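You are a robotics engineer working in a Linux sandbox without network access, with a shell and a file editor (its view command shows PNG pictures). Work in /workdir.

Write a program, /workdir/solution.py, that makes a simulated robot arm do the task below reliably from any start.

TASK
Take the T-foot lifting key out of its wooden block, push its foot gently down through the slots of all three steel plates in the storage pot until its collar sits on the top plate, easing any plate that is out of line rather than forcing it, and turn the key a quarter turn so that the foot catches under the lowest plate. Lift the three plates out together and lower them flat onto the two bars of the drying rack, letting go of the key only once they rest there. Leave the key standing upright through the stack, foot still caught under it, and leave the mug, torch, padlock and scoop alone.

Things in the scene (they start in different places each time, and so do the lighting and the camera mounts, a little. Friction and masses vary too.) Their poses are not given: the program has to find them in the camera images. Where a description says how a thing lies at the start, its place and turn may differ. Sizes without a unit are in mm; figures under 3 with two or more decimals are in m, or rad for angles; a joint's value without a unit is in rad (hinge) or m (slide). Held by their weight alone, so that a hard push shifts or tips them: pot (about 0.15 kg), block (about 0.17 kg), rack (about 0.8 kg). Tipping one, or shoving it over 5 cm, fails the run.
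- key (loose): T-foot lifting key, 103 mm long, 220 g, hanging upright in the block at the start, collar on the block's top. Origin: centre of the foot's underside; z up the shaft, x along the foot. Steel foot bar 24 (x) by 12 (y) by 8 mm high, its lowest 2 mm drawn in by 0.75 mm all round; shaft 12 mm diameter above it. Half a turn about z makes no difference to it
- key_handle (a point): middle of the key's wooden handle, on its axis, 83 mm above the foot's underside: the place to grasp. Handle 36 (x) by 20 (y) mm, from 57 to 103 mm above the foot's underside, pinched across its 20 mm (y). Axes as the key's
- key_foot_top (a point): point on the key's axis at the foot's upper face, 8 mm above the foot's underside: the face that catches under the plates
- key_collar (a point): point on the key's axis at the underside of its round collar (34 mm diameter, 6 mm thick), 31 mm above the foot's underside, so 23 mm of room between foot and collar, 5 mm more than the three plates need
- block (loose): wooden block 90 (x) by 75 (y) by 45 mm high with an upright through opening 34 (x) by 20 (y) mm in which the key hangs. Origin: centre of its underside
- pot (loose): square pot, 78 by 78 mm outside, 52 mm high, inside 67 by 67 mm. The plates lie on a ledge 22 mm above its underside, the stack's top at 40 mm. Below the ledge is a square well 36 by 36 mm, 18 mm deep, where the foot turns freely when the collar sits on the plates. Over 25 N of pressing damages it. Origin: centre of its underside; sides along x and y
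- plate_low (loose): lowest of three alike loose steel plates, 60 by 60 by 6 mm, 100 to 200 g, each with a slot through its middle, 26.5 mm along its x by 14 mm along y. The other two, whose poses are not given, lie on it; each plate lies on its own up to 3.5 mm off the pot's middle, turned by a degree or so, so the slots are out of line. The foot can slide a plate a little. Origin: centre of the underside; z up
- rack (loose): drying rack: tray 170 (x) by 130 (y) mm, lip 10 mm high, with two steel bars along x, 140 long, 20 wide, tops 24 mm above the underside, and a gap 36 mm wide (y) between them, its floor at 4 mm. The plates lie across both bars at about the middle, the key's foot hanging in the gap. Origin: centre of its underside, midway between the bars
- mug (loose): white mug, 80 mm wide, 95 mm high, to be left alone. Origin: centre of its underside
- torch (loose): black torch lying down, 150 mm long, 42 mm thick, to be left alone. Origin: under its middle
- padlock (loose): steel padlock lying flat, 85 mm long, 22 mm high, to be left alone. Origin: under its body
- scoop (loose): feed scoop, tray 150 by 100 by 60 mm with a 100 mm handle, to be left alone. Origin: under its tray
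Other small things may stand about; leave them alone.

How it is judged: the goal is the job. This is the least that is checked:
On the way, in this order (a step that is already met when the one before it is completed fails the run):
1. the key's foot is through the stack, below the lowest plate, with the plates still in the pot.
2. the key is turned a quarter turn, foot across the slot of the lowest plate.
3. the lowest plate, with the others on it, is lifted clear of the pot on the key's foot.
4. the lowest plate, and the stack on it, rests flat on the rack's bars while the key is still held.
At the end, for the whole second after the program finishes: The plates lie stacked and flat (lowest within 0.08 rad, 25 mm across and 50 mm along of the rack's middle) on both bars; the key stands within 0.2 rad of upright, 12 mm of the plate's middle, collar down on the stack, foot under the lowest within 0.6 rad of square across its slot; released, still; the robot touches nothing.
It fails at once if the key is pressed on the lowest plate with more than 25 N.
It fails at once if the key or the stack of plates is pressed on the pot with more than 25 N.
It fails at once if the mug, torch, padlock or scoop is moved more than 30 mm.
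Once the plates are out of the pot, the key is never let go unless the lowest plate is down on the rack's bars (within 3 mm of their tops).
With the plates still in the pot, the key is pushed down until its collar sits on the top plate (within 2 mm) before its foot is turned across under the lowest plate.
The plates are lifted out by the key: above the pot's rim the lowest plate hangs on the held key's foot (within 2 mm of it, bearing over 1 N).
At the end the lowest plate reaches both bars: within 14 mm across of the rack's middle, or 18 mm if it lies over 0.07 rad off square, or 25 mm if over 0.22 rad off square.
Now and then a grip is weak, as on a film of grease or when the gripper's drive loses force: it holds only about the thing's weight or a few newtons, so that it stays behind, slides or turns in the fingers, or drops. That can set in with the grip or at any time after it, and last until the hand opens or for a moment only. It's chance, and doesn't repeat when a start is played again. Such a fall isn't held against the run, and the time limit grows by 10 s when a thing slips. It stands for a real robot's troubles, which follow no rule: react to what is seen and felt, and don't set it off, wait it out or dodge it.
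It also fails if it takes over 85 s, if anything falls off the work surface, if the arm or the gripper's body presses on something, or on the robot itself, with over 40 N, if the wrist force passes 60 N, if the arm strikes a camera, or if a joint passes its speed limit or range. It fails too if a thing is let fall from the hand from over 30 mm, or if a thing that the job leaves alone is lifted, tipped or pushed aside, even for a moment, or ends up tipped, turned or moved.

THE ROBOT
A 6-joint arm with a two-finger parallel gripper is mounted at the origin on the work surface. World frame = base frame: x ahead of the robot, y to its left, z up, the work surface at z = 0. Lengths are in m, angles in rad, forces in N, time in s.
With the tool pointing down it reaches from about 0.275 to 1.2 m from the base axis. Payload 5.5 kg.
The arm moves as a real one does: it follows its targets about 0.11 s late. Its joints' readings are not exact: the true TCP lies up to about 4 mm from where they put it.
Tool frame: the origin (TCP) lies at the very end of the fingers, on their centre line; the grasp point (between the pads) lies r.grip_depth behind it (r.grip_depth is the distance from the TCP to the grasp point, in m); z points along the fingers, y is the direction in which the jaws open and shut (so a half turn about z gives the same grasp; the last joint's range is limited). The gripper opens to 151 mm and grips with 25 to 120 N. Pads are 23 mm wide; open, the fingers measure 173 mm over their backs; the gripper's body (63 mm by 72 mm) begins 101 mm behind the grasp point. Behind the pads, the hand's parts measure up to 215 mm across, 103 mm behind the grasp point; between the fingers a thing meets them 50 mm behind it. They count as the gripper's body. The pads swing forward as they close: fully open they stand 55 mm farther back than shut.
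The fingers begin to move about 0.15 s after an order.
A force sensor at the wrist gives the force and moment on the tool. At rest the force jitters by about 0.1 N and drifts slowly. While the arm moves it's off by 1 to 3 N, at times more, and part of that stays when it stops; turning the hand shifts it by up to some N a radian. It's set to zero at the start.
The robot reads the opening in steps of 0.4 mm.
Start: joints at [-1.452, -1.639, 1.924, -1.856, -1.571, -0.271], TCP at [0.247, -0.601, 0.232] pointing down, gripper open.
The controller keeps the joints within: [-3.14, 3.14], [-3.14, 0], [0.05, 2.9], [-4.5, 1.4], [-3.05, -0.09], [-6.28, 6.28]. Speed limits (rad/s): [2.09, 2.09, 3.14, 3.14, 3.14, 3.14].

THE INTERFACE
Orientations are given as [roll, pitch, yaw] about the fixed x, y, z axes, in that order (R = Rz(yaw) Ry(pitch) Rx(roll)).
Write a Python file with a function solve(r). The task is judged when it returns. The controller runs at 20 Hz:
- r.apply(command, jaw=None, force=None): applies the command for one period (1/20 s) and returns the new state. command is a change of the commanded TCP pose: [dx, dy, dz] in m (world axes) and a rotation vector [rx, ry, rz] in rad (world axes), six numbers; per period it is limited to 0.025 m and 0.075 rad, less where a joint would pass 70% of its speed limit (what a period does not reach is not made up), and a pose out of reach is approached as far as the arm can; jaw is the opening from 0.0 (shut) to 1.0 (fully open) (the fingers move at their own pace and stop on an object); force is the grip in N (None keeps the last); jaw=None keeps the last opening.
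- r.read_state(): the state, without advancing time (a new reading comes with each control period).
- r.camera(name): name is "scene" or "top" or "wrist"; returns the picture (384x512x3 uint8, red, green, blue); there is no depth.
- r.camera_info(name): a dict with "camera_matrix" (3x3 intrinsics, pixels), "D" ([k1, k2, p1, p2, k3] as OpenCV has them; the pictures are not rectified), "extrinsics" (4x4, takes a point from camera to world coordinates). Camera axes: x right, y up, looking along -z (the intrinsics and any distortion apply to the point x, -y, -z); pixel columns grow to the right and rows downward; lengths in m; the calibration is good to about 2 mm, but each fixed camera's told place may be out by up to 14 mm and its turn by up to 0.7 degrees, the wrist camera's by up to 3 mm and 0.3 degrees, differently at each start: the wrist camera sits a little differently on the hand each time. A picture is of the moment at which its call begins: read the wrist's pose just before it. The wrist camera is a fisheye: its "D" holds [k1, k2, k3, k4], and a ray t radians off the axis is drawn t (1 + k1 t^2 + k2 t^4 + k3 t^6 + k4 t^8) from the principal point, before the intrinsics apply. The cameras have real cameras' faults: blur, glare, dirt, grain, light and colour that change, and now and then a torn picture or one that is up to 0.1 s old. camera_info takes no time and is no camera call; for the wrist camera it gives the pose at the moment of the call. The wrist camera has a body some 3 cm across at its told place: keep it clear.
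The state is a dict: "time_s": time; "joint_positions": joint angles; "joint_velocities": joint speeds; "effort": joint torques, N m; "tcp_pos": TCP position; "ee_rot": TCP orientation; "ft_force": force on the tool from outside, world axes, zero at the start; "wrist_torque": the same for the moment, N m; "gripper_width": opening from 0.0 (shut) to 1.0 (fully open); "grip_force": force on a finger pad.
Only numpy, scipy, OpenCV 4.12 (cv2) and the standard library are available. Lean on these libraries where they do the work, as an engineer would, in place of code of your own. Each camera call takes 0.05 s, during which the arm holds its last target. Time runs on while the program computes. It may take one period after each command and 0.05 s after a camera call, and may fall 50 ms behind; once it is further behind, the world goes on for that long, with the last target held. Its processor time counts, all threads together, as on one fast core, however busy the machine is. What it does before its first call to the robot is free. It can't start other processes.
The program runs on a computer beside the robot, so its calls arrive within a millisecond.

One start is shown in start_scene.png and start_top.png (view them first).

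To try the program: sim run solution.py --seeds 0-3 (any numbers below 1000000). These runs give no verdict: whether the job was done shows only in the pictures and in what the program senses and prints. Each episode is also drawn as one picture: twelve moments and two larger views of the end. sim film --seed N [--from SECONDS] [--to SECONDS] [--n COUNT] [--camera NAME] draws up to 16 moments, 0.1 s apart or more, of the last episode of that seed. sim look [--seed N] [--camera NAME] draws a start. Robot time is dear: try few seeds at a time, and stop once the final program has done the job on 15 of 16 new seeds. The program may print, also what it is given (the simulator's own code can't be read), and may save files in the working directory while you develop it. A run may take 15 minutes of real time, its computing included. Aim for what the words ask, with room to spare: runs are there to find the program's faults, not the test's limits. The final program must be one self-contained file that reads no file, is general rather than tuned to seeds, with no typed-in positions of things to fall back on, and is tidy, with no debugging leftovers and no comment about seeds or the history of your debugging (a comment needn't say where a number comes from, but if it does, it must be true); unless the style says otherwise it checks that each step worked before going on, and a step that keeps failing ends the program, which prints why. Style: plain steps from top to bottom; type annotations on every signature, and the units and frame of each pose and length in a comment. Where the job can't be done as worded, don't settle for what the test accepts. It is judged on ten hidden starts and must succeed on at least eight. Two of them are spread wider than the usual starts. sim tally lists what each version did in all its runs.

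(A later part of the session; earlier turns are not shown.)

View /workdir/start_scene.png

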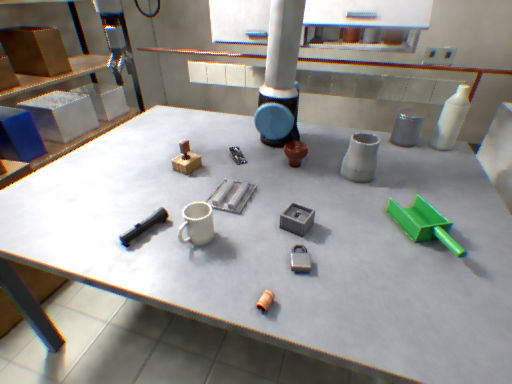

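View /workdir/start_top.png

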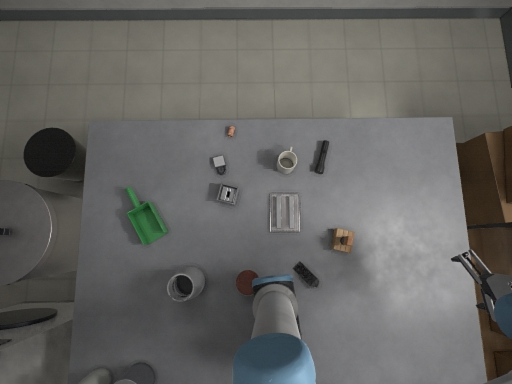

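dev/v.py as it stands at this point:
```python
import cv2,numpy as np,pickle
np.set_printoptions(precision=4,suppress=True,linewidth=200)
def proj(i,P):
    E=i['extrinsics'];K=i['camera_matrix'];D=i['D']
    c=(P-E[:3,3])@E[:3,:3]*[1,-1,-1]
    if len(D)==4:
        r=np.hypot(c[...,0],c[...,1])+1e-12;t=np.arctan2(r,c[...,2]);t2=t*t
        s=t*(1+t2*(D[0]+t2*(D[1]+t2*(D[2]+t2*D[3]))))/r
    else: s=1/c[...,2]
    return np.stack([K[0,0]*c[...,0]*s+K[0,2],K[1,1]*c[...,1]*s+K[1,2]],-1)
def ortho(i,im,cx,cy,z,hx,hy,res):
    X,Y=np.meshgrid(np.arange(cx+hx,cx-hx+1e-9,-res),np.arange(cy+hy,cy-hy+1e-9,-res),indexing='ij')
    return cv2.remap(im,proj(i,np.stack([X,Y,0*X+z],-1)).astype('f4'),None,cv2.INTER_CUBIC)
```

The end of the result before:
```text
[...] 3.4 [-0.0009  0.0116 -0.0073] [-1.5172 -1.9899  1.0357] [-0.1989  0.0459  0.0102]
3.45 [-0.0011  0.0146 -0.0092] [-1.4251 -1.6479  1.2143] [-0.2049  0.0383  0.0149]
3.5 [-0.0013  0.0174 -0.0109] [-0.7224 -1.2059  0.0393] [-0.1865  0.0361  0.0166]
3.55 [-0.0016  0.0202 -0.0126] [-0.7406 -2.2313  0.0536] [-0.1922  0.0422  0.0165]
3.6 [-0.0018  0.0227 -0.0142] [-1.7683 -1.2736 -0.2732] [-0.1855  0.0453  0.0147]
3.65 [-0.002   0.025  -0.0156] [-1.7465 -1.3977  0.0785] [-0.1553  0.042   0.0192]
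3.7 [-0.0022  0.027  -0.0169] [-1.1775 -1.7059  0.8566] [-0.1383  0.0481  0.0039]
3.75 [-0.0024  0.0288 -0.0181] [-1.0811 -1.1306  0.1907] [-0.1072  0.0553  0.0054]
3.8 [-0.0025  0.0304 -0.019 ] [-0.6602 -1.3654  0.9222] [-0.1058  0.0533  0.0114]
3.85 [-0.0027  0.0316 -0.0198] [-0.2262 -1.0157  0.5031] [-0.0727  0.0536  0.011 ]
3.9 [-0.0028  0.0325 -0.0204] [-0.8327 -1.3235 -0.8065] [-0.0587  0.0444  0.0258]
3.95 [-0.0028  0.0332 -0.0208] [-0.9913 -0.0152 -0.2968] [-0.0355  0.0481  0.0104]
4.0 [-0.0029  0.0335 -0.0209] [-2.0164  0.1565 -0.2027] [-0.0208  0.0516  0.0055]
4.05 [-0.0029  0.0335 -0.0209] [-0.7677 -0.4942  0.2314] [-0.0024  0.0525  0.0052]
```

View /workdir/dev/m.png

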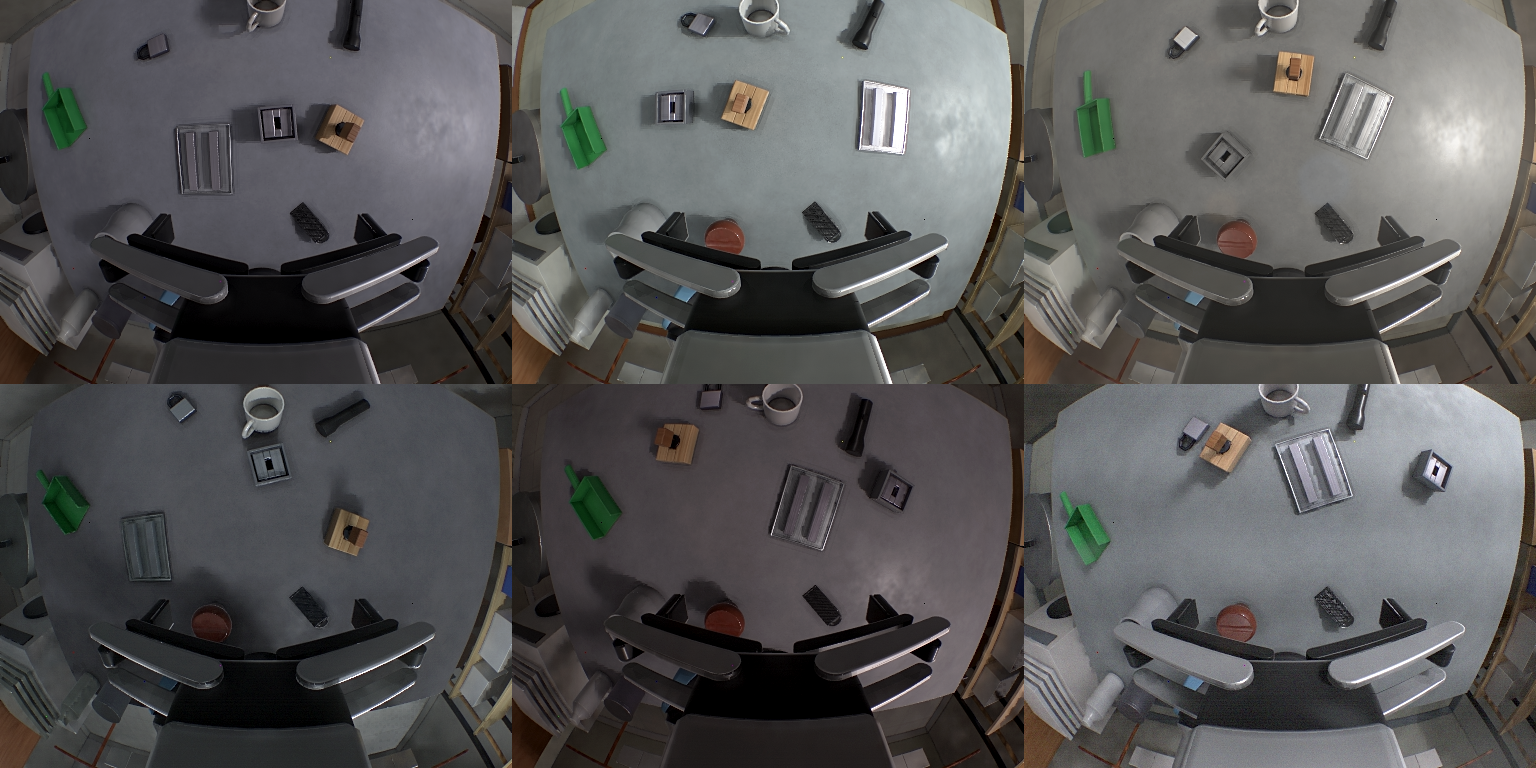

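```bash
cd /workdir/dev; cat > vis.py <<'E'
from __future__ import annotations
from dataclasses import dataclass
from typing import NamedTuple
import cv2, numpy as np
from scipy.optimize import minimize
cv2.setNumThreads(1)
Array=np.ndarray
class Rect(NamedTuple):
    length: float
    width: float
    z: float
    y: float = 0.0
BLOCK=[Rect(.090,.075,.045)]
HANDLE=[Rect(.036,.020,.117)]
POT=[Rect(.078,.078,.052),Rect(.067,.067,.052)]
SLOT=[Rect(.0265,.014,.040)]
PLATE=[Rect(.06,.06,.040)]+SLOT
RACK=[Rect(.170,.130,.010),Rect(.14,.02,.024,.028),Rect(.14,.02,.024,-.028)]
def turn(yaw):
    c,s=np.cos(yaw),np.sin(yaw); return np.array([[c,-s,0],[s,c,0],[0,0,1]])
@dataclass
class View:
    image: Array
    info: dict
    def project(self,points):
        pose,k=self.info['extrinsics'],self.info['camera_matrix']
        x,y,z=np.moveaxis((points-pose[:3,3])@pose[:3,:3]*[1,-1,-1],-1,0)
        radius=np.hypot(x,y)+1e-12
        angle=np.arctan2(radius,z)
        scale=angle*np.polyval([*self.info['D'][::-1],1],angle**2)/radius
        return np.stack([k[0,0]*x*scale+k[0,2],k[1,1]*y*scale+k[1,2]],-1).astype(np.float32)
    def sample(self,points):
        return cv2.remap(self.image,self.project(points),None,cv2.INTER_CUBIC,borderMode=cv2.BORDER_REPLICATE)
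def outline(rect,spacing):
    pts,nrm=[],[]
    for n in ([1,0],[-1,0],[0,1],[0,-1]):
        n=np.array(n);half=np.array([rect.length,rect.width])/2
        along=half*abs(n[::-1])
        t=np.linspace(-.85,.85,max(3,int(2*along.sum()/spacing)))
        for u in t: pts.append([*(half*n+u*along+[0,rect.y]),rect.z]);nrm.append([*n,0])
    return np.array(pts),np.array(nrm,float)
def grid(centre,reach,step):
    xs,ys=(np.arange(c-r,c+r,step) for c,r in zip(centre,reach))
    return np.stack(np.meshgrid(xs,ys,[0.],indexing='ij'),-1)[:,:,0]
def search(view,model,centre,reach,yaws,step):
    half=int(max(np.hypot(r.length,r.width) for r in model)/2/step)+2
    g=grid(centre,np.add(reach,half*step),step)
    total=np.zeros((len(yaws),*g.shape[:2]),np.float32); count=0
    for z in {r.z for r in model}:
        plan=cv2.GaussianBlur(np.log(view.sample(g+[0,0,z]).clip(0)+20),(0,0),0.6)
        gx,gy=cv2.Sobel(plan,-1,0,1,scale=1/8),cv2.Sobel(plan,-1,1,0,scale=1/8)
        xx,yy,xy=(cv2.GaussianBlur(a.mean(2),(0,0),0.8) for a in (gx*gx,gy*gy,gx*gy))
        a,b=(xx-yy)/(xx+yy+.02**2),2*xy/(xx+yy+.02**2)
        pts,nrm=map(np.vstack,zip(*(outline(r,step) for r in model if r.z==z)))
        count+=len(pts)
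        for i,yaw in enumerate(yaws):
            ker=np.zeros((2*half+1,2*half+1),np.float32)
            c=np.rint(pts@turn(yaw).T/step).astype(int)+half
            np.add.at(ker,(c[:,0],c[:,1]),2*abs(nrm[:,0])-1)
            total[i]+=cv2.filter2D(a*float(np.cos(2*yaw))+b*float(np.sin(2*yaw)),-1,ker)
    total=total[:,half:-half,half:-half]/count
    return g[half:-half,half:-half],total.max(0),np.asarray(yaws)[total.argmax(0)]
def refine(view,model,pose,delta=0.0008,free_z=True):
    pts,nrm=map(np.vstack,zip(*(outline(r,min(.003,r.width/12)) for r in model)))
    pair=np.stack([pts+delta*nrm,pts-delta*nrm])
    unit=np.array([.001,.001,.004 if free_z else 0,.02])
    def cost(d):
        p=pose+d*unit
        o,i=view.sample(pair@turn(p[3]).T+p[:3])
        return -np.sqrt(np.abs(o-i).mean(-1)+2).mean()
    r=minimize(cost,np.zeros(4),method='Nelder-Mead',options=dict(initial_simplex=np.vstack([np.zeros(4),np.eye(4)])-.2,xatol=.03,fatol=1e-2))
    return pose+r.x*unit,-r.fun
def draw(im,view,model,pose,col,s=1,off=(0,0)):
    for r in model:
        p,_=outline(r,.003)
        for u in view.project(p@turn(pose[3]).T+pose[:3]): cv2.circle(im,tuple(np.rint((u-off+.5)*s-.5).astype(int).tolist()),1 if s>2 else 0,col,-1)
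E
cat > t1.py <<'E'
from vis import *
import glob,os,pickle,time
np.set_printoptions(precision=4,suppress=True,linewidth=200)
ims=[]
for f in sorted(glob.glob('p[12]_*.pkl')):
    V=[v for v in pickle.load(open(f,'rb'))[0] if v[0]=='survey']
    v=View(np.median([x[4] for x in V],0).astype('f4'),V[0][3]); im=V[0][4].copy()
    for n,m,span in (('block',BLOCK+HANDLE,np.pi),('pot',POT,np.pi/2),('rack',RACK,np.pi)):
        t=time.process_time()
        g,s,y=search(v,m,(.55,0),(.25,.5),np.arange(0,span,.08),.003)
        t=time.process_time()-t
        out=[]
        for k in range(3):
            i=np.unravel_index(s.argmax(),s.shape); out.append(np.array([*g[i][:2],y[i],s[i]]))
            if k==0: draw(im,v,m,np.array([*g[i],y[i]]),(255,0,0))
            s=np.where(np.linalg.norm(g-g[i],axis=-1)<.06,-1,s)
        print(f,n,round(t,2),*out)
    ims.append(im)
cv2.imwrite('m.png',np.vstack([np.hstack(ims[:3]),np.hstack(ims[3:6])])[...,::-1])
V=pickle.load(open('p1_385202.pkl','rb'))[0]
ims=[]
for k,ms,c,yaw in ((9,(BLOCK,HANDLE),(.445,-.008),-.1),(12,(BLOCK,HANDLE),(.445,-.008),-.1),*[(k,(POT,PLATE,SLOT),(.42,-.225),-.85) for k in (15,18,21)],(6,(RACK,),(.525,.29),-.55)):
    v=View(np.median([x[4] for x in V[k:k+3]],0).astype('f4'),V[k][3])
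    im=cv2.resize(V[k][4][45:173,200:328],None,fx=4,fy=4,interpolation=cv2.INTER_CUBIC)
    for m,col in zip(ms,((255,0,0),(0,255,0),(0,128,255))):
        t=time.process_time()
        g,s,y=search(v,m,c,(.015,.015),yaw+np.arange(-.12,.13,.03),.001)
        i=np.unravel_index(s.argmax(),s.shape);p=np.array([*g[i],y[i]])
        t1=time.process_time()
        q,sc=refine(v,m,p); print(k,p,s[i],q,sc,t1-t,time.process_time()-t1)
        draw(im,v,m,q,col,4,(200,45))
    ims.append(im)
cv2.imwrite('m2.png',np.vstack([np.hstack(ims[:3]),np.hstack(ims[3:6])])[...,::-1])
E
python3 t1.py
```

View /workdir/dev/m2.png

```text
p1_385202.pkl block 0.31 [ 0.438  -0.002   3.04    0.7459] [ 0.408  -0.23    2.32    0.5546] [0.705  0.025  1.44   0.5303]
p1_385202.pkl pot 0.08 [ 0.408  -0.221   0.72    0.8909] [0.702  0.022  1.36   0.6118] [0.714  0.214  0.56   0.5204]
p1_385202.pkl rack 0.5 [0.516  0.292  2.64   0.8292] [0.489  0.238  2.72   0.4488] [ 0.759  -0.17    0.08    0.4234]
p2_357802.pkl block 0.3 [ 0.441  -0.191   2.88    0.7389] [ 0.582  -0.008   0.24    0.7094] [0.657  0.007  1.68   0.5402]
p2_357802.pkl pot 0.09 [ 0.585 -0.011  0.24   0.9  ] [0.699  0.001  0.08   0.6619] [ 0.429  -0.188   1.2     0.5729]
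p2_357802.pkl rack 0.52 [0.402  0.304  0.     0.8657] [0.399  0.244  0.     0.4725] [ 0.714  -0.2     2.16    0.4172]
p2_360499.pkl block 0.3 [0.534  0.067  2.8    0.8153] [0.534 0.235 3.12  0.649] [ 0.546 -0.26   3.12   0.491]
p2_360499.pkl pot 0.09 [0.54   0.232  1.52   0.8936] [0.543  0.061  1.2    0.6236] [0.726  0.115  0.08   0.5822]
p2_360499.pkl rack 0.5 [ 0.513  -0.269   3.12    0.8534] [ 0.516  -0.194   3.12    0.4989] [ 0.513  -0.329   0.      0.3477]
p2_371909.pkl block 0.29 [ 0.537  -0.272   2.8     0.6511] [0.654  0.229  2.88   0.6424] [0.513  0.448  0.64   0.5072]
p2_371909.pkl pot 0.08 [ 0.543 -0.269  1.2    0.875] [0.651  0.247  1.2    0.5256] [ 0.723  -0.023   0.56    0.5222]
p2_371909.pkl rack 0.52 [ 0.486  -0.074   2.88    0.8145] [0.519  0.499  0.64   0.4731] [ 0.711  -0.167   2.8     0.4476]
p2_376245.pkl block 0.3 [ 0.603  -0.011   3.04    0.8259] [0.423  0.148  0.8    0.6262] [ 0.543  -0.143   2.8     0.4446]
p2_376245.pkl pot 0.08 [0.42   0.142  0.8    0.8875] [ 0.612  -0.011   1.44    0.5829] [0.687 0.235 1.04  0.459]
p2_376245.pkl rack 0.48 [ 0.513  -0.164   2.8     0.8049] [ 0.525  -0.104   2.88    0.4734] [ 0.486  -0.218   2.8     0.3864]
p2_388343.pkl block 0.29 [ 0.483  -0.17    2.72    0.7763] [ 0.495  -0.026   0.08    0.7309] [0.492  0.034  0.     0.4951]
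p2_388343.pkl pot 0.08 [ 0.492  -0.026   0.08    0.8998] [0.489  0.037  0.     0.6683] [ 0.477  -0.164   1.12    0.6228]
p2_388343.pkl rack 0.5 [0.408  0.142  3.12   0.8875] [0.408  0.202  0.     0.4318] [0.405  0.082  0.     0.4068]
p2_395538.pkl block 0.29 [0.633  0.139  2.56   0.7668] [ 0.603 -0.362  2.8    0.621] [0.693  0.067  2.4    0.4784]
p2_395538.pkl pot 0.08 [ 0.606  -0.356   1.2     0.9065] [0.687  0.073  0.8    0.6001] [0.624  0.145  1.04   0.5626]
p2_395538.pkl rack 0.48 [ 0.582  -0.059   0.32    0.8436] [ 0.555  -0.005   0.32    0.4603] [ 0.591  -0.119   0.32    0.3443]
9 [ 0.435 -0.006  0.    -0.13 ] 0.88240534 [ 0.4346 -0.0061 -0.004  -0.1271] 6.781439781188965 0.023998478999999406 0.006734503000000558
9 [ 0.433 -0.008  0.    -0.1  ] 0.72786266 [ 0.4333 -0.0075 -0.0054 -0.1114] 7.628293514251709 0.008252884000000016 0.006707841999999964
12 [ 0.438 -0.006  0.    -0.13 ] 0.88760984 [ 0.4377 -0.0068 -0.0036 -0.1272] 6.692632675170898 0.024639739999999577 0.007055961999999916
12 [ 0.436 -0.008  0.    -0.1  ] 0.75538784 [ 0.4367 -0.0076 -0.0034 -0.1061] 7.847662925720215 0.008518703000000016 0.007825403000000009
15 [ 0.413 -0.225  0.    -0.85 ] 0.87219214 [ 0.4135 -0.2255 -0.0018 -0.8606] 6.39694356918335 0.024824219000000092 0.00889552399999971
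15 [ 0.416 -0.223  0.    -0.85 ] 0.942746 [ 0.4148 -0.2233 -0.0008 -0.8528] 8.635976791381836 0.01691267600000046 0.009998684000000146
15 [ 0.415 -0.223  0.    -0.85 ] 0.9269617 [ 0.4149 -0.223   0.0012 -0.8555] 10.307475090026855 0.006157191999999867 0.00531689199999974
18 [ 0.411 -0.227  0.    -0.88 ] 0.89833605 [ 0.411  -0.2274 -0.0013 -0.8651] 7.707551956176758 0.023965608999999333 0.006654493000000095
18 [ 0.414 -0.225  0.    -0.85 ] 0.9366037 [ 0.4129 -0.225   0.0003 -0.848 ] 8.943765640258789 0.01683782600000061 0.0068492729999993784
18 [ 0.413 -0.225  0.    -0.85 ] 0.92168695 [ 0.4129 -0.225   0.004  -0.864 ] 10.178937911987305 0.006204871999999639 0.00618884200000025
21 [ 0.412 -0.221  0.    -0.88 ] 0.81207025 [ 0.4127 -0.2213 -0.0023 -0.8607] 7.06637716293335 0.023445829000000806 0.009059072999999529
21 [ 0.411 -0.222  0.    -0.85 ] 0.950195 [ 0.4105 -0.2225 -0.0027 -0.8502] 9.772710800170898 0.016574766999999824 0.007387522000000146
21 [ 0.411 -0.222  0.    -0.88 ] 0.90416986 [ 0.4105 -0.2223 -0.0028 -0.8525] 11.262801170349121 0.006126741999999297 0.006619353000001382
6 [ 0.511  0.29   0.    -0.49 ] 0.88402456 [ 0.5103  0.2906 -0.0028 -0.5054] 7.401768207550049 0.10196996999999897 0.014052545000000194
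```

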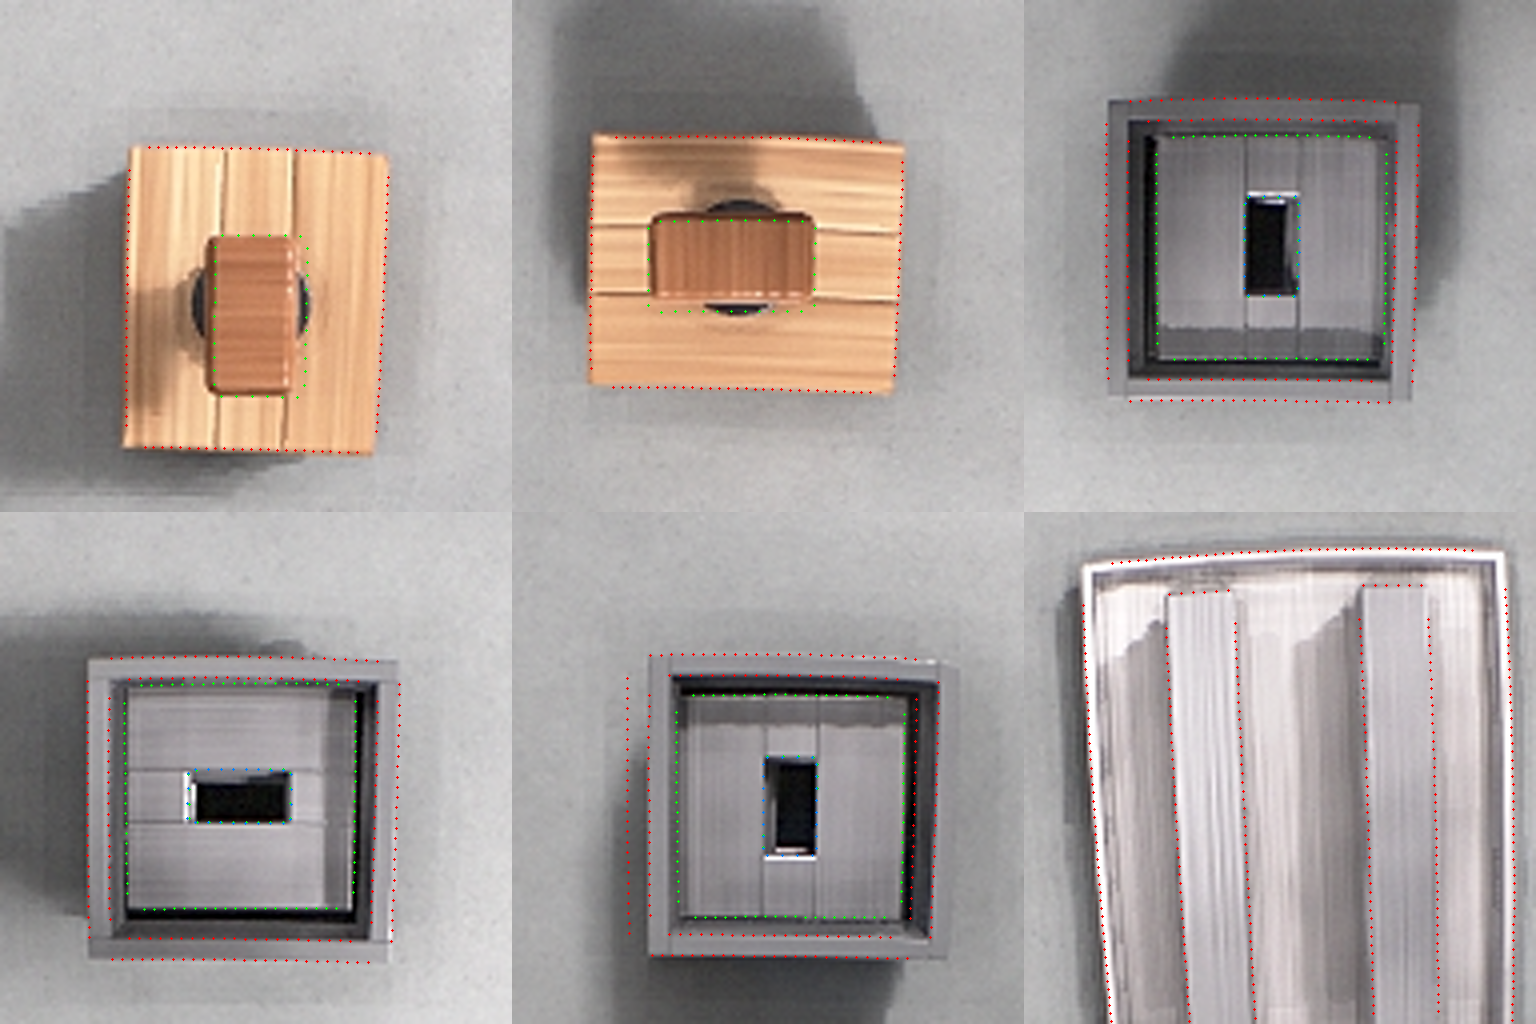

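```bash
cd /workdir; cat dev/lib.txt > dev/p3.py; cat >> dev/p3.py <<'E'
def solve(r):
    a=A(r)
    # measured for this start from the earlier pictures
    Rz=lambda y: Ro.from_euler('z',y).as_matrix()
    bias=Rz(0.85)@np.array([-.00215,.0004,0])
    key=np.array([.4333,-.0058,0])-Rz(-.1)@bias
    slot=np.array([.41265,-.2229,0]); Z=np.array([0,0,1.])
    a.move(key+.16*Z,-.125,jaw=.33,settle=0); a.move(key+.079*Z,-.125); a.snap('pre')
    def pr(tag): print(tag,round(a.s['time_s'],2),(Rz(.852)@(a.p-slot)*1e3).round(2),(Rz(.852)@(a.s['tcp_pos']-slot)*1e3).round(2),(Rz(.852)@(a.s['ft_force']-f0)).round(1),(Rz(.852)@(a.s['wrist_torque']-m0)).round(3),round(a.s['gripper_width']*151,1),round(a.s['grip_force']))
    f0=a.s['ft_force'];m0=a.s['wrist_torque']
    for i in range(7): a.wait(2,jaw=0,force=80); pr('grip')
    a.snap('held'); a.move(key+.15*Z,-.125); pr('up'); a.snap('up')
    p=slot+Rz(-.852)@[0,.004,0]
    a.move(p+.15*Z,-.852,settle=0); a.move(p+.110*Z,-.852); a.snap('above')
    f0=a.s['ft_force'];m0=a.s['wrist_torque']
    for i in range(120):
        a.step(a.p-.0001*Z,a.yaw)
        if i%8==0 or (a.s['ft_force']-f0)[2]>.6: pr('dn')
        if (a.s['ft_force']-f0)[2]>4: break
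    for i in range(6): a.wait(1); pr('hold')
    for i in range(90):
        f=(a.s['ft_force']-f0)[2]
        d=Rz(-.852)@[0,-.0002 if i<20 else 0,0]
        a.step(a.p+d+Z*np.clip((f-4)*1e-5,-1e-4,1e-4)-(Z*.00015 if f<1 else 0),a.yaw); pr('slide')
    a.snap('in')
    a.save('p3')
E
sim run dev/p3.py --seeds 0; cd dev; python3 -c "
from v import *
V,L=pickle.load(open('p3_385202.pkl','rb'))
ims=[cv2.resize(V[k][4][120:248,200:328],None,fx=4,fy=4,interpolation=cv2.INTER_CUBIC) for k in (0,2,4,6,8,9)]
cv2.imwrite('m2.png',np.vstack([np.hstack(ims[:3]),np.hstack(ims[3:])])[...,::-1])
"
```

View /workdir/dev/m2.png

```text
seed 0: ran (15.35 s)
  peaks (forces smoothed over 0.04 s; joint_speed as a share of its limit): {'wrist_N': 8.63, 'joint_speed': 0.39}
  printed:
    grip 3.55 [-149.46  160.66   79.  ] [-149.46  160.66   79.  ] [ 0.   0.  -0.1] [ 0.009 -0.006  0.001] 49.8 0
    grip 3.65 [-149.46  160.66   79.  ] [-149.45  160.66   79.01] [-0.1  0.  -0.3] [ 0.007 -0.005  0.007] 43.5 0
    grip 3.75 [-149.46  160.66   79.  ] [-149.46  160.66   79.  ] [-0.   0.1 -0.5] [0.005 0.009 0.005] 27.6 0
    grip 3.85 [-149.46  160.66   79.  ] [-148.92  160.88   79.51] [-0.  -0.1  4.8] [-0.094  0.028  0.019] 17.3 79
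    grip 3.95 [-149.46  160.66   79.  ] [-148.94  160.87   79.5 ] [-0.  -0.2  6. ] [-0.149  0.008  0.002] 17.3 80
    grip 4.05 [-149.46  160.66   79.  ] [-148.94  160.87   79.49] [ 0.  -0.3  5.7] [-0.136 -0.005  0.025] 17.3 80
    grip 4.15 [-149.46  160.66   79.  ] [-148.94  160.87   79.49] [-0.4 -0.3  6. ] [-0.126  0.004 -0.001] 17.3 80
    up 5.05 [-149.46  160.66  150.  ] [-149.56  160.61  149.81] [-0.2 -0.1 -2.6] [0.009 0.012 0.02 ] 17.3 80
    dn 6.85 [  0.    4.  109.9] [ -0.2    4.   109.81] [0.2 0.1 0.1] [ 0.013 -0.012 -0.002] 17.3 80
    dn 7.25 [  0.    4.  109.1] [ -0.19   4.01 109.12] [-0.1 -0.1 -0.2] [ 0.019  0.008 -0.016] 17.3 80
    dn 7.65 [  0.    4.  108.3] [ -0.2    4.   108.32] [ 0.1 -0.1  0. ] [ 0.006 -0.017 -0.008] 17.3 80
    dn 8.05 [  0.    4.  107.5] [ -0.2    4.   107.52] [-0.1  0.3 -0.2] [-0.001 -0.006 -0.011] 17.3 80
    dn 8.45 [  0.    4.  106.7] [ -0.19   4.   106.72] [-0.   0.1  0.2] [ 0.015 -0.004 -0.012] 17.3 80
    dn 8.85 [  0.    4.  105.9] [ -0.2    4.   105.92] [ 0.1  0.  -0.1] [ 0.012 -0.016  0.007] 17.3 80
    dn 9.0 [  0.    4.  105.6] [ -0.19   4.01 105.62] [-0.  -0.1  0.9] [ 0.012  0.013 -0.009] 17.3 80
    dn 9.05 [  0.    4.  105.5] [ -0.12   4.   105.59] [-0.2 -0.2  2.1] [ 0.015  0.186 -0.003] 17.3 80
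    dn 9.1 [  0.    4.  105.4] [ -0.05   4.   105.56] [-0.6 -0.   3.3] [ 0.006  0.242 -0.013] 17.3 80
    dn 9.15 [  0.    4.  105.3] [  0.02   4.   105.54] [-0.5 -0.1  4.4] [ 0.004  0.318 -0.008] 17.3 80
    hold 9.2 [  0.    4.  105.3] [  0.08   4.   105.51] [-0.7 -0.1  5.2] [ 0.019  0.379 -0.007] 17.3 81
    hold 9.25 [  0.    4.  105.3] [  0.14   4.   105.51] [-0.9 -0.1  5.7] [ 0.011  0.409 -0.007] 17.3 81
    hold 9.3 [  0.    4.  105.3] [  0.16   4.   105.51] [-0.8 -0.1  5.7] [-0.     0.421 -0.007] 17.3 81
    hold 9.35 [  0.    4.  105.3] [  0.17   4.   105.51] [-0.7 -0.1  5.6] [ 0.017  0.436 -0.011] 17.3 81
    hold 9.4 [  0.    4.  105.3] [  0.17   4.   105.51] [-0.7 -0.   5.6] [ 0.002  0.432 -0.005] 17.3 81
    hold 9.45 [  0.    4.  105.3] [  0.17   4.   105.5 ] [-0.9 -0.1  5.6] [ 0.005  0.434 -0.002] 17.3 81
    slide 9.5 [  0.     3.8  105.32] [  0.17   3.99 105.51] [-1.  -0.1  5.6] [ 0.071  0.442 -0.011] 17.3 81
    slide 9.55 [  0.     3.6  105.33] [  0.17   3.93 105.51] [-0.7  0.4  5.4] [ 0.198  0.342 -0.004] 17.3 81
    slide 9.6 [  0.     3.4  105.35] [  0.17   3.81 105.52] [-0.2  0.6  5. ] [ 0.311  0.205 -0.006] 17.3 81
    slide 9.65 [  0.     3.2  105.36] [  0.18   3.65 105.52] [0.1 0.4 4.5] [ 0.331  0.076 -0.011] 17.3 81
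    slide 9.7 [  0.     3.   105.36] [  0.17   3.46 105.52] [0.1 0.5 4.2] [ 0.302  0.01  -0.   ] 17.3 80
    slide 9.75 [  0.     2.8  105.36] [  0.17   3.26 105.52] [0.2 0.2 3.9] [ 0.301 -0.008 -0.015] 17.3 80
    slide 9.8 [  0.     2.6  105.36] [  0.16   3.07 105.52] [0.  0.6 3.8] [ 0.298 -0.027 -0.015] 17.3 80
    slide 9.85 [  0.     2.4  105.36] [  0.15   2.86 105.51] [0.2 0.6 4. ] [ 0.277 -0.018 -0.003] 17.3 80
    slide 9.9 [  0.     2.2  105.36] [  0.14   2.66 105.5 ] [-0.   0.5  3.5] [ 0.283 -0.02  -0.022] 17.3 80
    slide 9.95 [  0.     2.   105.36] [  0.13   2.46 105.49] [0.1 0.5 3.6] [ 0.269 -0.018 -0.006] 17.3 80
    slide 10.0 [  0.     1.8  105.35] [  0.12   2.26 105.48] [0.3 0.5 3.2] [ 0.256 -0.035 -0.011] 17.3 80
    slide 10.05 [ -0.     1.6  105.34] [  0.1    2.05 105.45] [0.1 0.3 2.9] [ 0.226 -0.026 -0.004] 17.3 80
    slide 10.1 [ -0.     1.4  105.33] [  0.08   1.85 105.42] [0.2 0.2 2.5] [ 0.214 -0.046 -0.004] 17.3 80
    slide 10.15 [ -0.     1.2  105.32] [  0.04   1.64 105.38] [0.4 0.5 0.4] [ 0.081 -0.103 -0.004] 17.3 80
    slide 10.2 [ -0.     1.   105.13] [ -0.11   1.41 105.23] [ 0.  -0.1 -0.1] [-0.001 -0.004 -0.009] 17.3 80
    slide 10.25 [ -0.     0.8  104.94] [ -0.17   1.21 105.09] [-0.1 -0.2  0.1] [ 0.007 -0.003 -0.012] 17.3 80
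    slide 10.3 [ -0.     0.6  104.75] [ -0.18   1.01 104.93] [ 0.3 -0.1  0.1] [ 0.007 -0.019 -0.017] 17.3 80
    slide 10.35 [ -0.     0.4  104.56] [ -0.18   0.81 104.76] [ 0.3 -0.1 -0.1] [ 0.008 -0.009 -0.002] 17.3 80
    slide 10.4 [ -0.     0.2  104.37] [ -0.19   0.61 104.58] [-0. -0.  0.] [ 0.012 -0.014 -0.011] 17.3 80
    slide 10.45 [ -0.    -0.   104.18] [ -0.19   0.41 104.39] [-0.   0.1 -0.2] [ 0.015 -0.012 -0.016] 17.3 80
    slide 10.5 [ -0.    -0.   103.99] [ -0.19   0.22 104.2 ] [0.1 0.1 0.2] [-0.009 -0.011 -0.011] 17.3 80
    slide 10.55 [ -0.   -0.  103.8] [ -0.2    0.11 104.  ] [0.1 0.1 0. ] [-0.019 -0.002 -0.003] 17.3 80
    slide 10.6 [ -0.    -0.   103.61] [ -0.2    0.05 103.81] [0.2 0.2 0.2] [-0.007 -0.006 -0.001] 17.3 80
    slide 10.65 [ -0.    -0.   103.42] [ -0.2    0.02 103.62] [0.2 0.1 0.2] [ 0.015 -0.013 -0.004] 17.3 80
    slide 10.7 [ -0.    -0.   103.24] [ -0.19   0.01 103.44] [0.3 0.2 0. ] [ 0.004 -0.008 -0.005] 17.3 80
    slide 10.75 [ -0.    -0.   103.05] [ -0.19   0.01 103.25] [-0.1 -0.2  0.1] [ 0.008 -0.006  0.001] 17.3 80
    slide 10.8 [ -0.    -0.   102.86] [ -0.2    0.   103.06] [ 0.1 -0.1 -0.1] [ 0.011 -0.01  -0.011] 17.3 80
    slide 10.85 [ -0.    -0.   102.67] [ -0.19   0.01 102.87] [ 0.  -0.1 -0.1] [ 0.01  -0.021 -0.006] 17.3 80
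    slide 10.9 [ -0.    -0.   102.48] [ -0.2    0.01 102.68] [0.1 0.1 0.2] [ 0.018 -0.003 -0.008] 17.3 80
    slide 10.95 [ -0.    -0.   102.29] [ -0.19   0.   102.49] [ 0.1  0.  -0. ] [ 0.019 -0.003 -0.006] 17.3 80
    slide 11.0 [ -0.   -0.  102.1] [ -0.2    0.01 102.3 ] [ 0.2  0.2 -0.2] [ 0.001  0.004 -0.012] 17.3 80
    slide 11.05 [ -0.    -0.   101.91] [ -0.2    0.01 102.11] [ 0.1  0.1 -0. ] [ 0.008 -0.006 -0.002] 17.3 80
    slide 11.1 [ -0.    -0.   101.72] [ -0.19   0.   101.92] [ 0.3 -0.2 -0. ] [-0.002 -0.015 -0.012] 17.3 80
    slide 11.15 [ -0.    -0.   101.52] [ -0.2    0.01 101.73] [-0.  -0.1 -0.3] [ 0.013 -0.005 -0.007] 17.3 80
    slide 11.2 [ -0.    -0.   101.33] [ -0.2    0.01 101.54] [ 0.  -0.  -0.1] [ 0.009 -0.019 -0.012] 17.3 80
    slide 11.25 [ -0.    -0.   101.14] [ -0.2    0.01 101.35] [ 0.1 -0.1 -0.1] [-0.005 -0.003  0.002] 17.3 80
    slide 11.3 [ -0.    -0.   100.95] [ -0.2    0.   101.16] [ 0.1 -0.2 -0. ] [ 0.006 -0.004 -0.019] 17.3 80
    slide 11.35 [ -0.    -0.   100.76] [ -0.2    0.01 100.97] [-0.  -0.2 -0.1] [ 0.005 -0.002 -0.017] 17.3 80
    slide 11.4 [ -0.    -0.   100.57] [ -0.19   0.   100.78] [ 0.  -0.3  0.1] [-0.005 -0.001 -0.   ] 17.3 80
    slide 11.45 [ -0.    -0.   100.38] [ -0.2    0.01 100.59] [-0.1 -0.2 -0.2] [ 0.005  0.008 -0.009] 17.3 80
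    slide 11.5 [ -0.    -0.   100.19] [ -0.2    0.01 100.4 ] [-0.1 -0.1 -0.4] [ 0.006 -0.016 -0.01 ] 17.3 80
    slide 11.55 [-0.   -0.   99.99] [ -0.19   0.01 100.21] [-0.   0.2 -0. ] [-0.     0.001 -0.007] 17.3 80
    slide 11.6 [-0.  -0.  99.8] [ -0.2    0.01 100.02] [-0.1 -0.2 -0.1] [ 0.012 -0.013  0.005] 17.3 80
    slide 11.65 [-0.   -0.   99.61] [-0.2   0.01 99.82] [-0.1  0.   0.1] [-0.01  -0.007  0.007] 17.3 80
    slide 11.7 [-0.   -0.   99.42] [-0.2   0.01 99.63] [ 0.  -0.2 -0.1] [ 0.013 -0.003 -0.005] 17.3 80
    slide 11.75 [-0.   -0.   99.23] [-0.17  0.01 99.46] [ 0.2 -0.1  1. ] [ 0.014  0.051 -0.012] 17.3 80
    slide 11.8 [-0.  -0.  99.2] [-0.14 -0.01 99.31] [ 0.2 -0.3  0.1] [-0.175 -0.032 -0.022] 17.3 80
    slide 11.85 [-0.   -0.   99.01] [-0.18 -0.03 99.14] [ 0.1 -0.6  0.1] [-0.177 -0.009 -0.012] 17.3 80
    slide 11.9 [-0.   -0.   98.82] [-0.19 -0.03 98.99] [ 0.3 -0.4 -0.1] [-0.189  0.002 -0.015] 17.3 80
    slide 11.95 [-0.   -0.   98.63] [-0.19 -0.03 98.83] [ 0.3 -0.4 -0.3] [-0.208 -0.008 -0.017] 17.3 80
    slide 12.0 [-0.   -0.   98.44] [-0.19 -0.04 98.65] [ 0.2 -0.4 -0. ] [-0.178 -0.017 -0.011] 17.3 80
    slide 12.05 [-0.   -0.   98.25] [-0.19 -0.03 98.46] [-0.  -0.6 -0.2] [-0.213 -0.013 -0.019] 17.3 80
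    slide 12.1 [-0.   -0.   98.06] [-0.19 -0.04 98.28] [ 0.2 -0.6 -0.2] [-0.213 -0.002 -0.022] 17.3 80
    slide 12.15 [-0.   -0.   97.87] [-0.19 -0.04 98.08] [ 0.2 -0.3 -0.1] [-0.175 -0.006 -0.015] 17.3 80
    slide 12.2 [-0.   -0.   97.68] [-0.19 -0.04 97.89] [ 0.2 -0.4  0.1] [-0.205 -0.01  -0.007] 17.3 80
    slide 12.25 [-0.   -0.   97.49] [-0.19 -0.03 97.7 ] [ 0.  -0.3  0. ] [-0.218 -0.005 -0.021] 17.3 80
    slide 12.3 [-0.  -0.  97.3] [-0.15 -0.03 97.55] [-0.5 -0.5  2.2] [-0.204  0.124 -0.004] 17.3 80
    slide 12.35 [-0.   -0.   97.28] [-0.04 -0.04 97.47] [-0.6 -0.3  3.7] [-0.181  0.312 -0.012] 17.3 80
    slide 12.4 [-0.   -0.   97.28] [ 0.03 -0.04 97.43] [-0.9 -0.5  4.6] [-0.184  0.352 -0.008] 17.3 80
    slide 12.45 [-0.   -0.   97.28] [ 0.08 -0.04 97.43] [-0.8 -0.6  4.8] [-0.186  0.387 -0.011] 17.3 81
    slide 12.5 [-0.   -0.   97.29] [ 0.1  -0.04 97.42] [-0.7 -0.4  5. ] [-0.18   0.404 -0.018] 17.3 81
    slide 12.55 [-0.  -0.  97.3] [ 0.1  -0.04 97.42] [-0.8 -0.5  4.9] [-0.177  0.41  -0.015] 17.3 81
    slide 12.6 [-0.   -0.   97.31] [ 0.1  -0.04 97.43] [-0.6 -0.3  4.8] [-0.195  0.415 -0.011] 17.3 81
    slide 12.65 [-0.   -0.   97.32] [ 0.09 -0.04 97.43] [-0.8 -0.4  4.7] [-0.172  0.401 -0.006] 17.3 81
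    slide 12.7 [-0.   -0.   97.32] [ 0.09 -0.04 97.43] [-0.8 -0.3  4.5] [-0.192  0.393 -0.01 ] 17.3 81
    slide 12.75 [-0.   -0.   97.33] [ 0.09 -0.04 97.43] [-0.9 -0.6  4.6] [-0.193  0.389  0.001] 17.3 81
    slide 12.8 [-0.   -0.   97.33] [ 0.08 -0.04 97.43] [-0.9 -0.4  4.5] [-0.204  0.368  0.003] 17.3 81
    slide 12.85 [-0.   -0.   97.34] [ 0.08 -0.04 97.44] [-0.8 -0.5  4.4] [-0.183  0.342 -0.006] 17.3 81
    slide 12.9 [-0.   -0.   97.34] [ 0.08 -0.04 97.44] [-0.8 -0.3  4.4] [-0.185  0.331 -0.003] 17.3 81
    slide 12.95 [-0.   -0.   97.35] [ 0.08 -0.04 97.45] [-0.8 -0.5  4.1] [-0.192  0.328 -0.009] 17.3 81
    slide 13.0 [-0.   -0.   97.35] [ 0.08 -0.04 97.45] [-0.6 -0.4  4.1] [-0.193  0.325  0.003] 17.3 81
    slide 13.05 [-0.   -0.   97.35] [ 0.08 -0.04 97.45] [-0.7 -0.5  4.2] [-0.16   0.328 -0.018] 17.3 81
    slide 13.1 [-0.   -0.   97.35] [ 0.08 -0.04 97.45] [-0.7 -0.4  3.9] [-0.198  0.314 -0.008] 17.3 81
    slide 13.15 [-0.   -0.   97.35] [ 0.08 -0.03 97.45] [-0.5 -0.4  4.1] [-0.188  0.312 -0.005] 17.3 81
    slide 13.2 [-0.   -0.   97.35] [ 0.07 -0.04 97.45] [-0.7 -0.3  4.2] [-0.178  0.324  0.006] 17.3 81
    slide 13.25 [-0.   -0.   97.35] [ 0.07 -0.04 97.45] [-0.7 -0.5  4.2] [-0.177  0.322 -0.005] 17.3 81
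    slide 13.3 [-0.   -0.   97.36] [ 0.07 -0.04 97.45] [-0.6 -0.6  3.8] [-0.19   0.314 -0.011] 17.3 81
    slide 13.35 [-0.   -0.   97.35] [ 0.07 -0.04 97.45] [-0.7 -0.4  4.2] [-0.185  0.318 -0.012] 17.3 81
    slide 13.4 [-0.   -0.   97.36] [ 0.07 -0.04 97.45] [-0.7 -0.5  4.1] [-0.177  0.32  -0.007] 17.3 81
    slide 13.45 [-0.   -0.   97.36] [ 0.07 -0.04 97.45] [-0.8 -0.5  4.2] [-0.189  0.33  -0.006] 17.3 81
    slide 13.5 [-0.   -0.   97.36] [ 0.07 -0.04 97.45] [-0.6 -0.4  4. ] [-0.187  0.31  -0.011] 17.3 81
    slide 13.55 [-0.   -0.   97.36] [ 0.07 -0.04 97.46] [-0.6 -0.5  4. ] [-0.183  0.311 -0.007] 17.3 81
    slide 13.6 [-0.   -0.   97.36] [ 0.07 -0.04 97.46] [-0.7 -0.6  4.1] [-0.189  0.304  0.004] 17.3 81
    slide 13.65 [-0.   -0.   97.36] [ 0.07 -0.04 97.46] [-0.8 -0.3  4. ] [-0.19   0.319 -0.015] 17.3 81
    slide 13.7 [-0.   -0.   97.36] [ 0.07 -0.04 97.45] [-0.6 -0.3  4. ] [-0.176  0.299 -0.009] 17.3 81
    slide 13.75 [-0.   -0.   97.36] [ 0.07 -0.04 97.45] [-0.8 -0.6  4.1] [-0.179  0.312 -0.01 ] 17.3 81
    slide 13.8 [-0.   -0.   97.36] [ 0.07 -0.03 97.46] [-0.7 -0.6  4. ] [-0.173  0.302 -0.022] 17.3 81
    slide 13.85 [-0.   -0.   97.36] [ 0.07 -0.04 97.45] [-0.7 -0.4  4. ] [-0.192  0.3   -0.017] 17.3 81
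    slide 13.9 [-0.   -0.   97.36] [ 0.07 -0.03 97.46] [-0.7 -0.5  4.1] [-0.173  0.313 -0.008] 17.3 81
    slide 13.95 [-0.   -0.   97.36] [ 0.07 -0.04 97.46] [-0.8 -0.5  4. ] [-0.188  0.313 -0.011] 17.3 81
    385202
seed 0 drawn, picture: /workdir/pics/film_9_0.png
1 run
```

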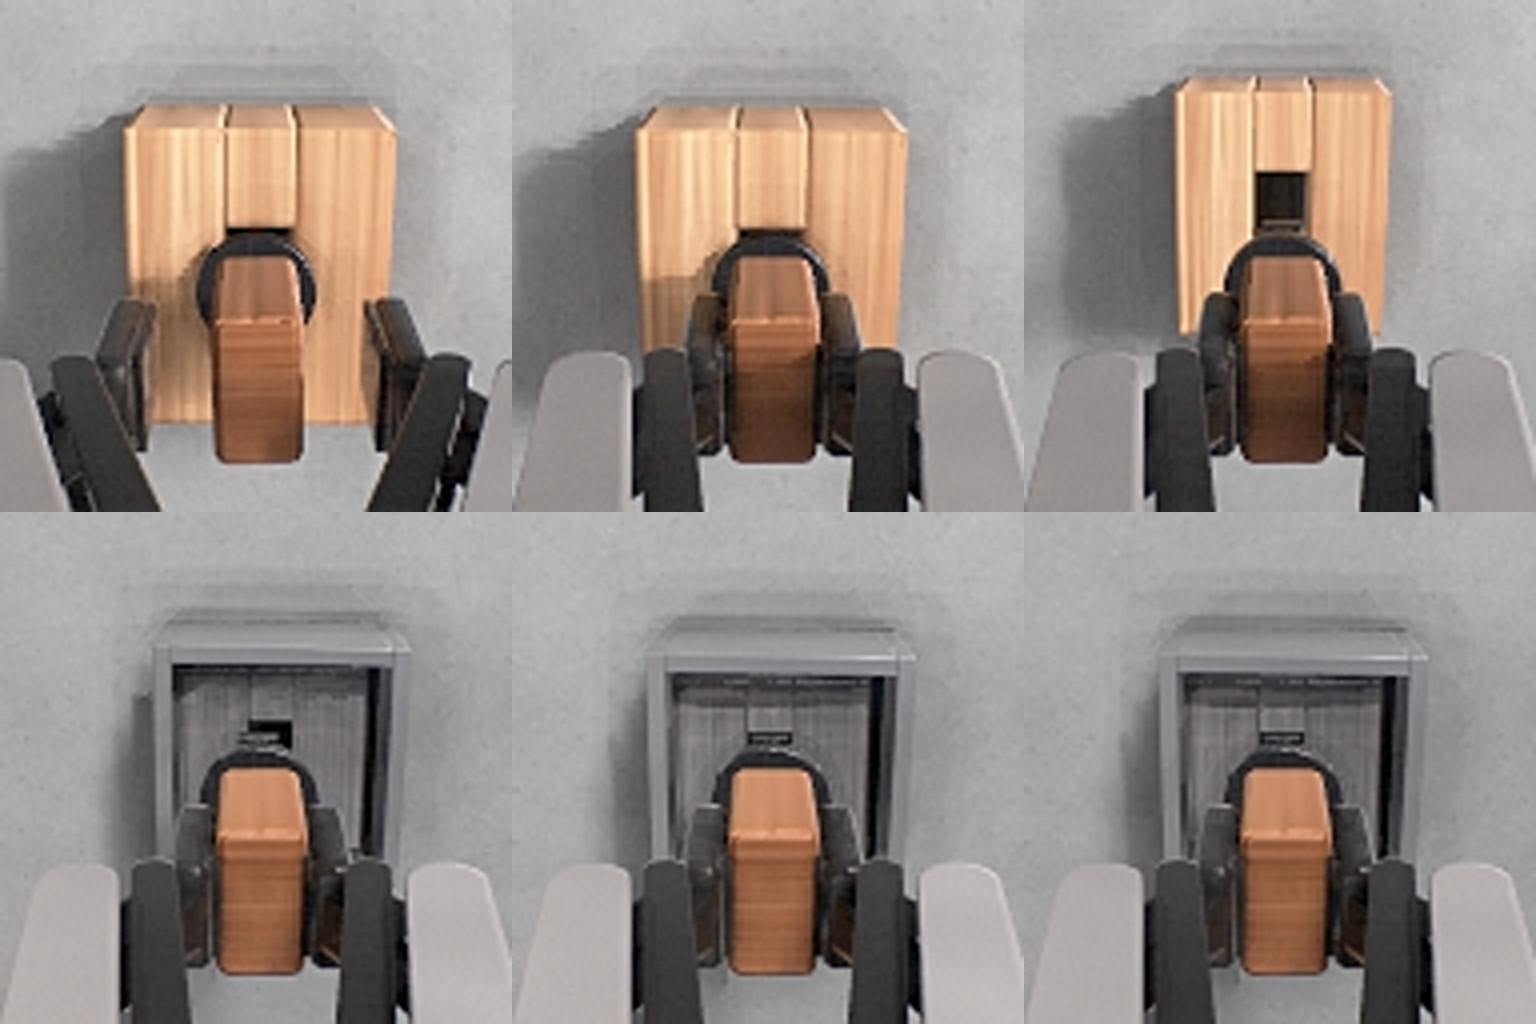

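```bash
cd /workdir/dev; cat > t2.py <<'E'
from v import *
d=pickle.load(open('p0.pkl','rb'))
V,L=pickle.load(open('p1_385202.pkl','rb'))
ims=[cv2.resize(d['scene'][1][90:250,250:410],None,fx=3.2,fy=3.2,interpolation=cv2.INTER_CUBIC)]
for k in (9,12):
    f=V[k][4][45:173,200:328].astype('f4');r=(f[...,0]-f[...,1])/(f[...,0]+f[...,1]+20)
    ims.append(cv2.resize(np.dstack([(r*700+50).clip(0,255).astype('u1')]*3),None,fx=4,fy=4,interpolation=cv2.INTER_CUBIC))
cv2.imwrite('m2.png',np.hstack(ims)[...,::-1])
i=d['top'][0];E=i['extrinsics'];K=i['camera_matrix']
ray=E[:3,:3]@[(175-K[0,2])/K[0,0],-(290-K[1,2])/K[0,0],-1]
for z in (.1,.12,.14,.16,.18):
    P=E[:3,3]+ray*(z-E[2,3])/ray[2]; print(P,(proj(d['scene'][0],P)-[250,90])*3.2)
E
python3 t2.py
```

View /workdir/dev/m2.png

```text
[0.2257 0.3843 0.1   ] [365.0016 194.221 ]
[0.2286 0.3786 0.12  ] [363.8529 179.1341]
[0.2314 0.3728 0.14  ] [362.6762 163.6784]
[0.2343 0.3671 0.16  ] [361.4703 147.8401]
[0.2372 0.3614 0.18  ] [360.2342 131.605 ]
```

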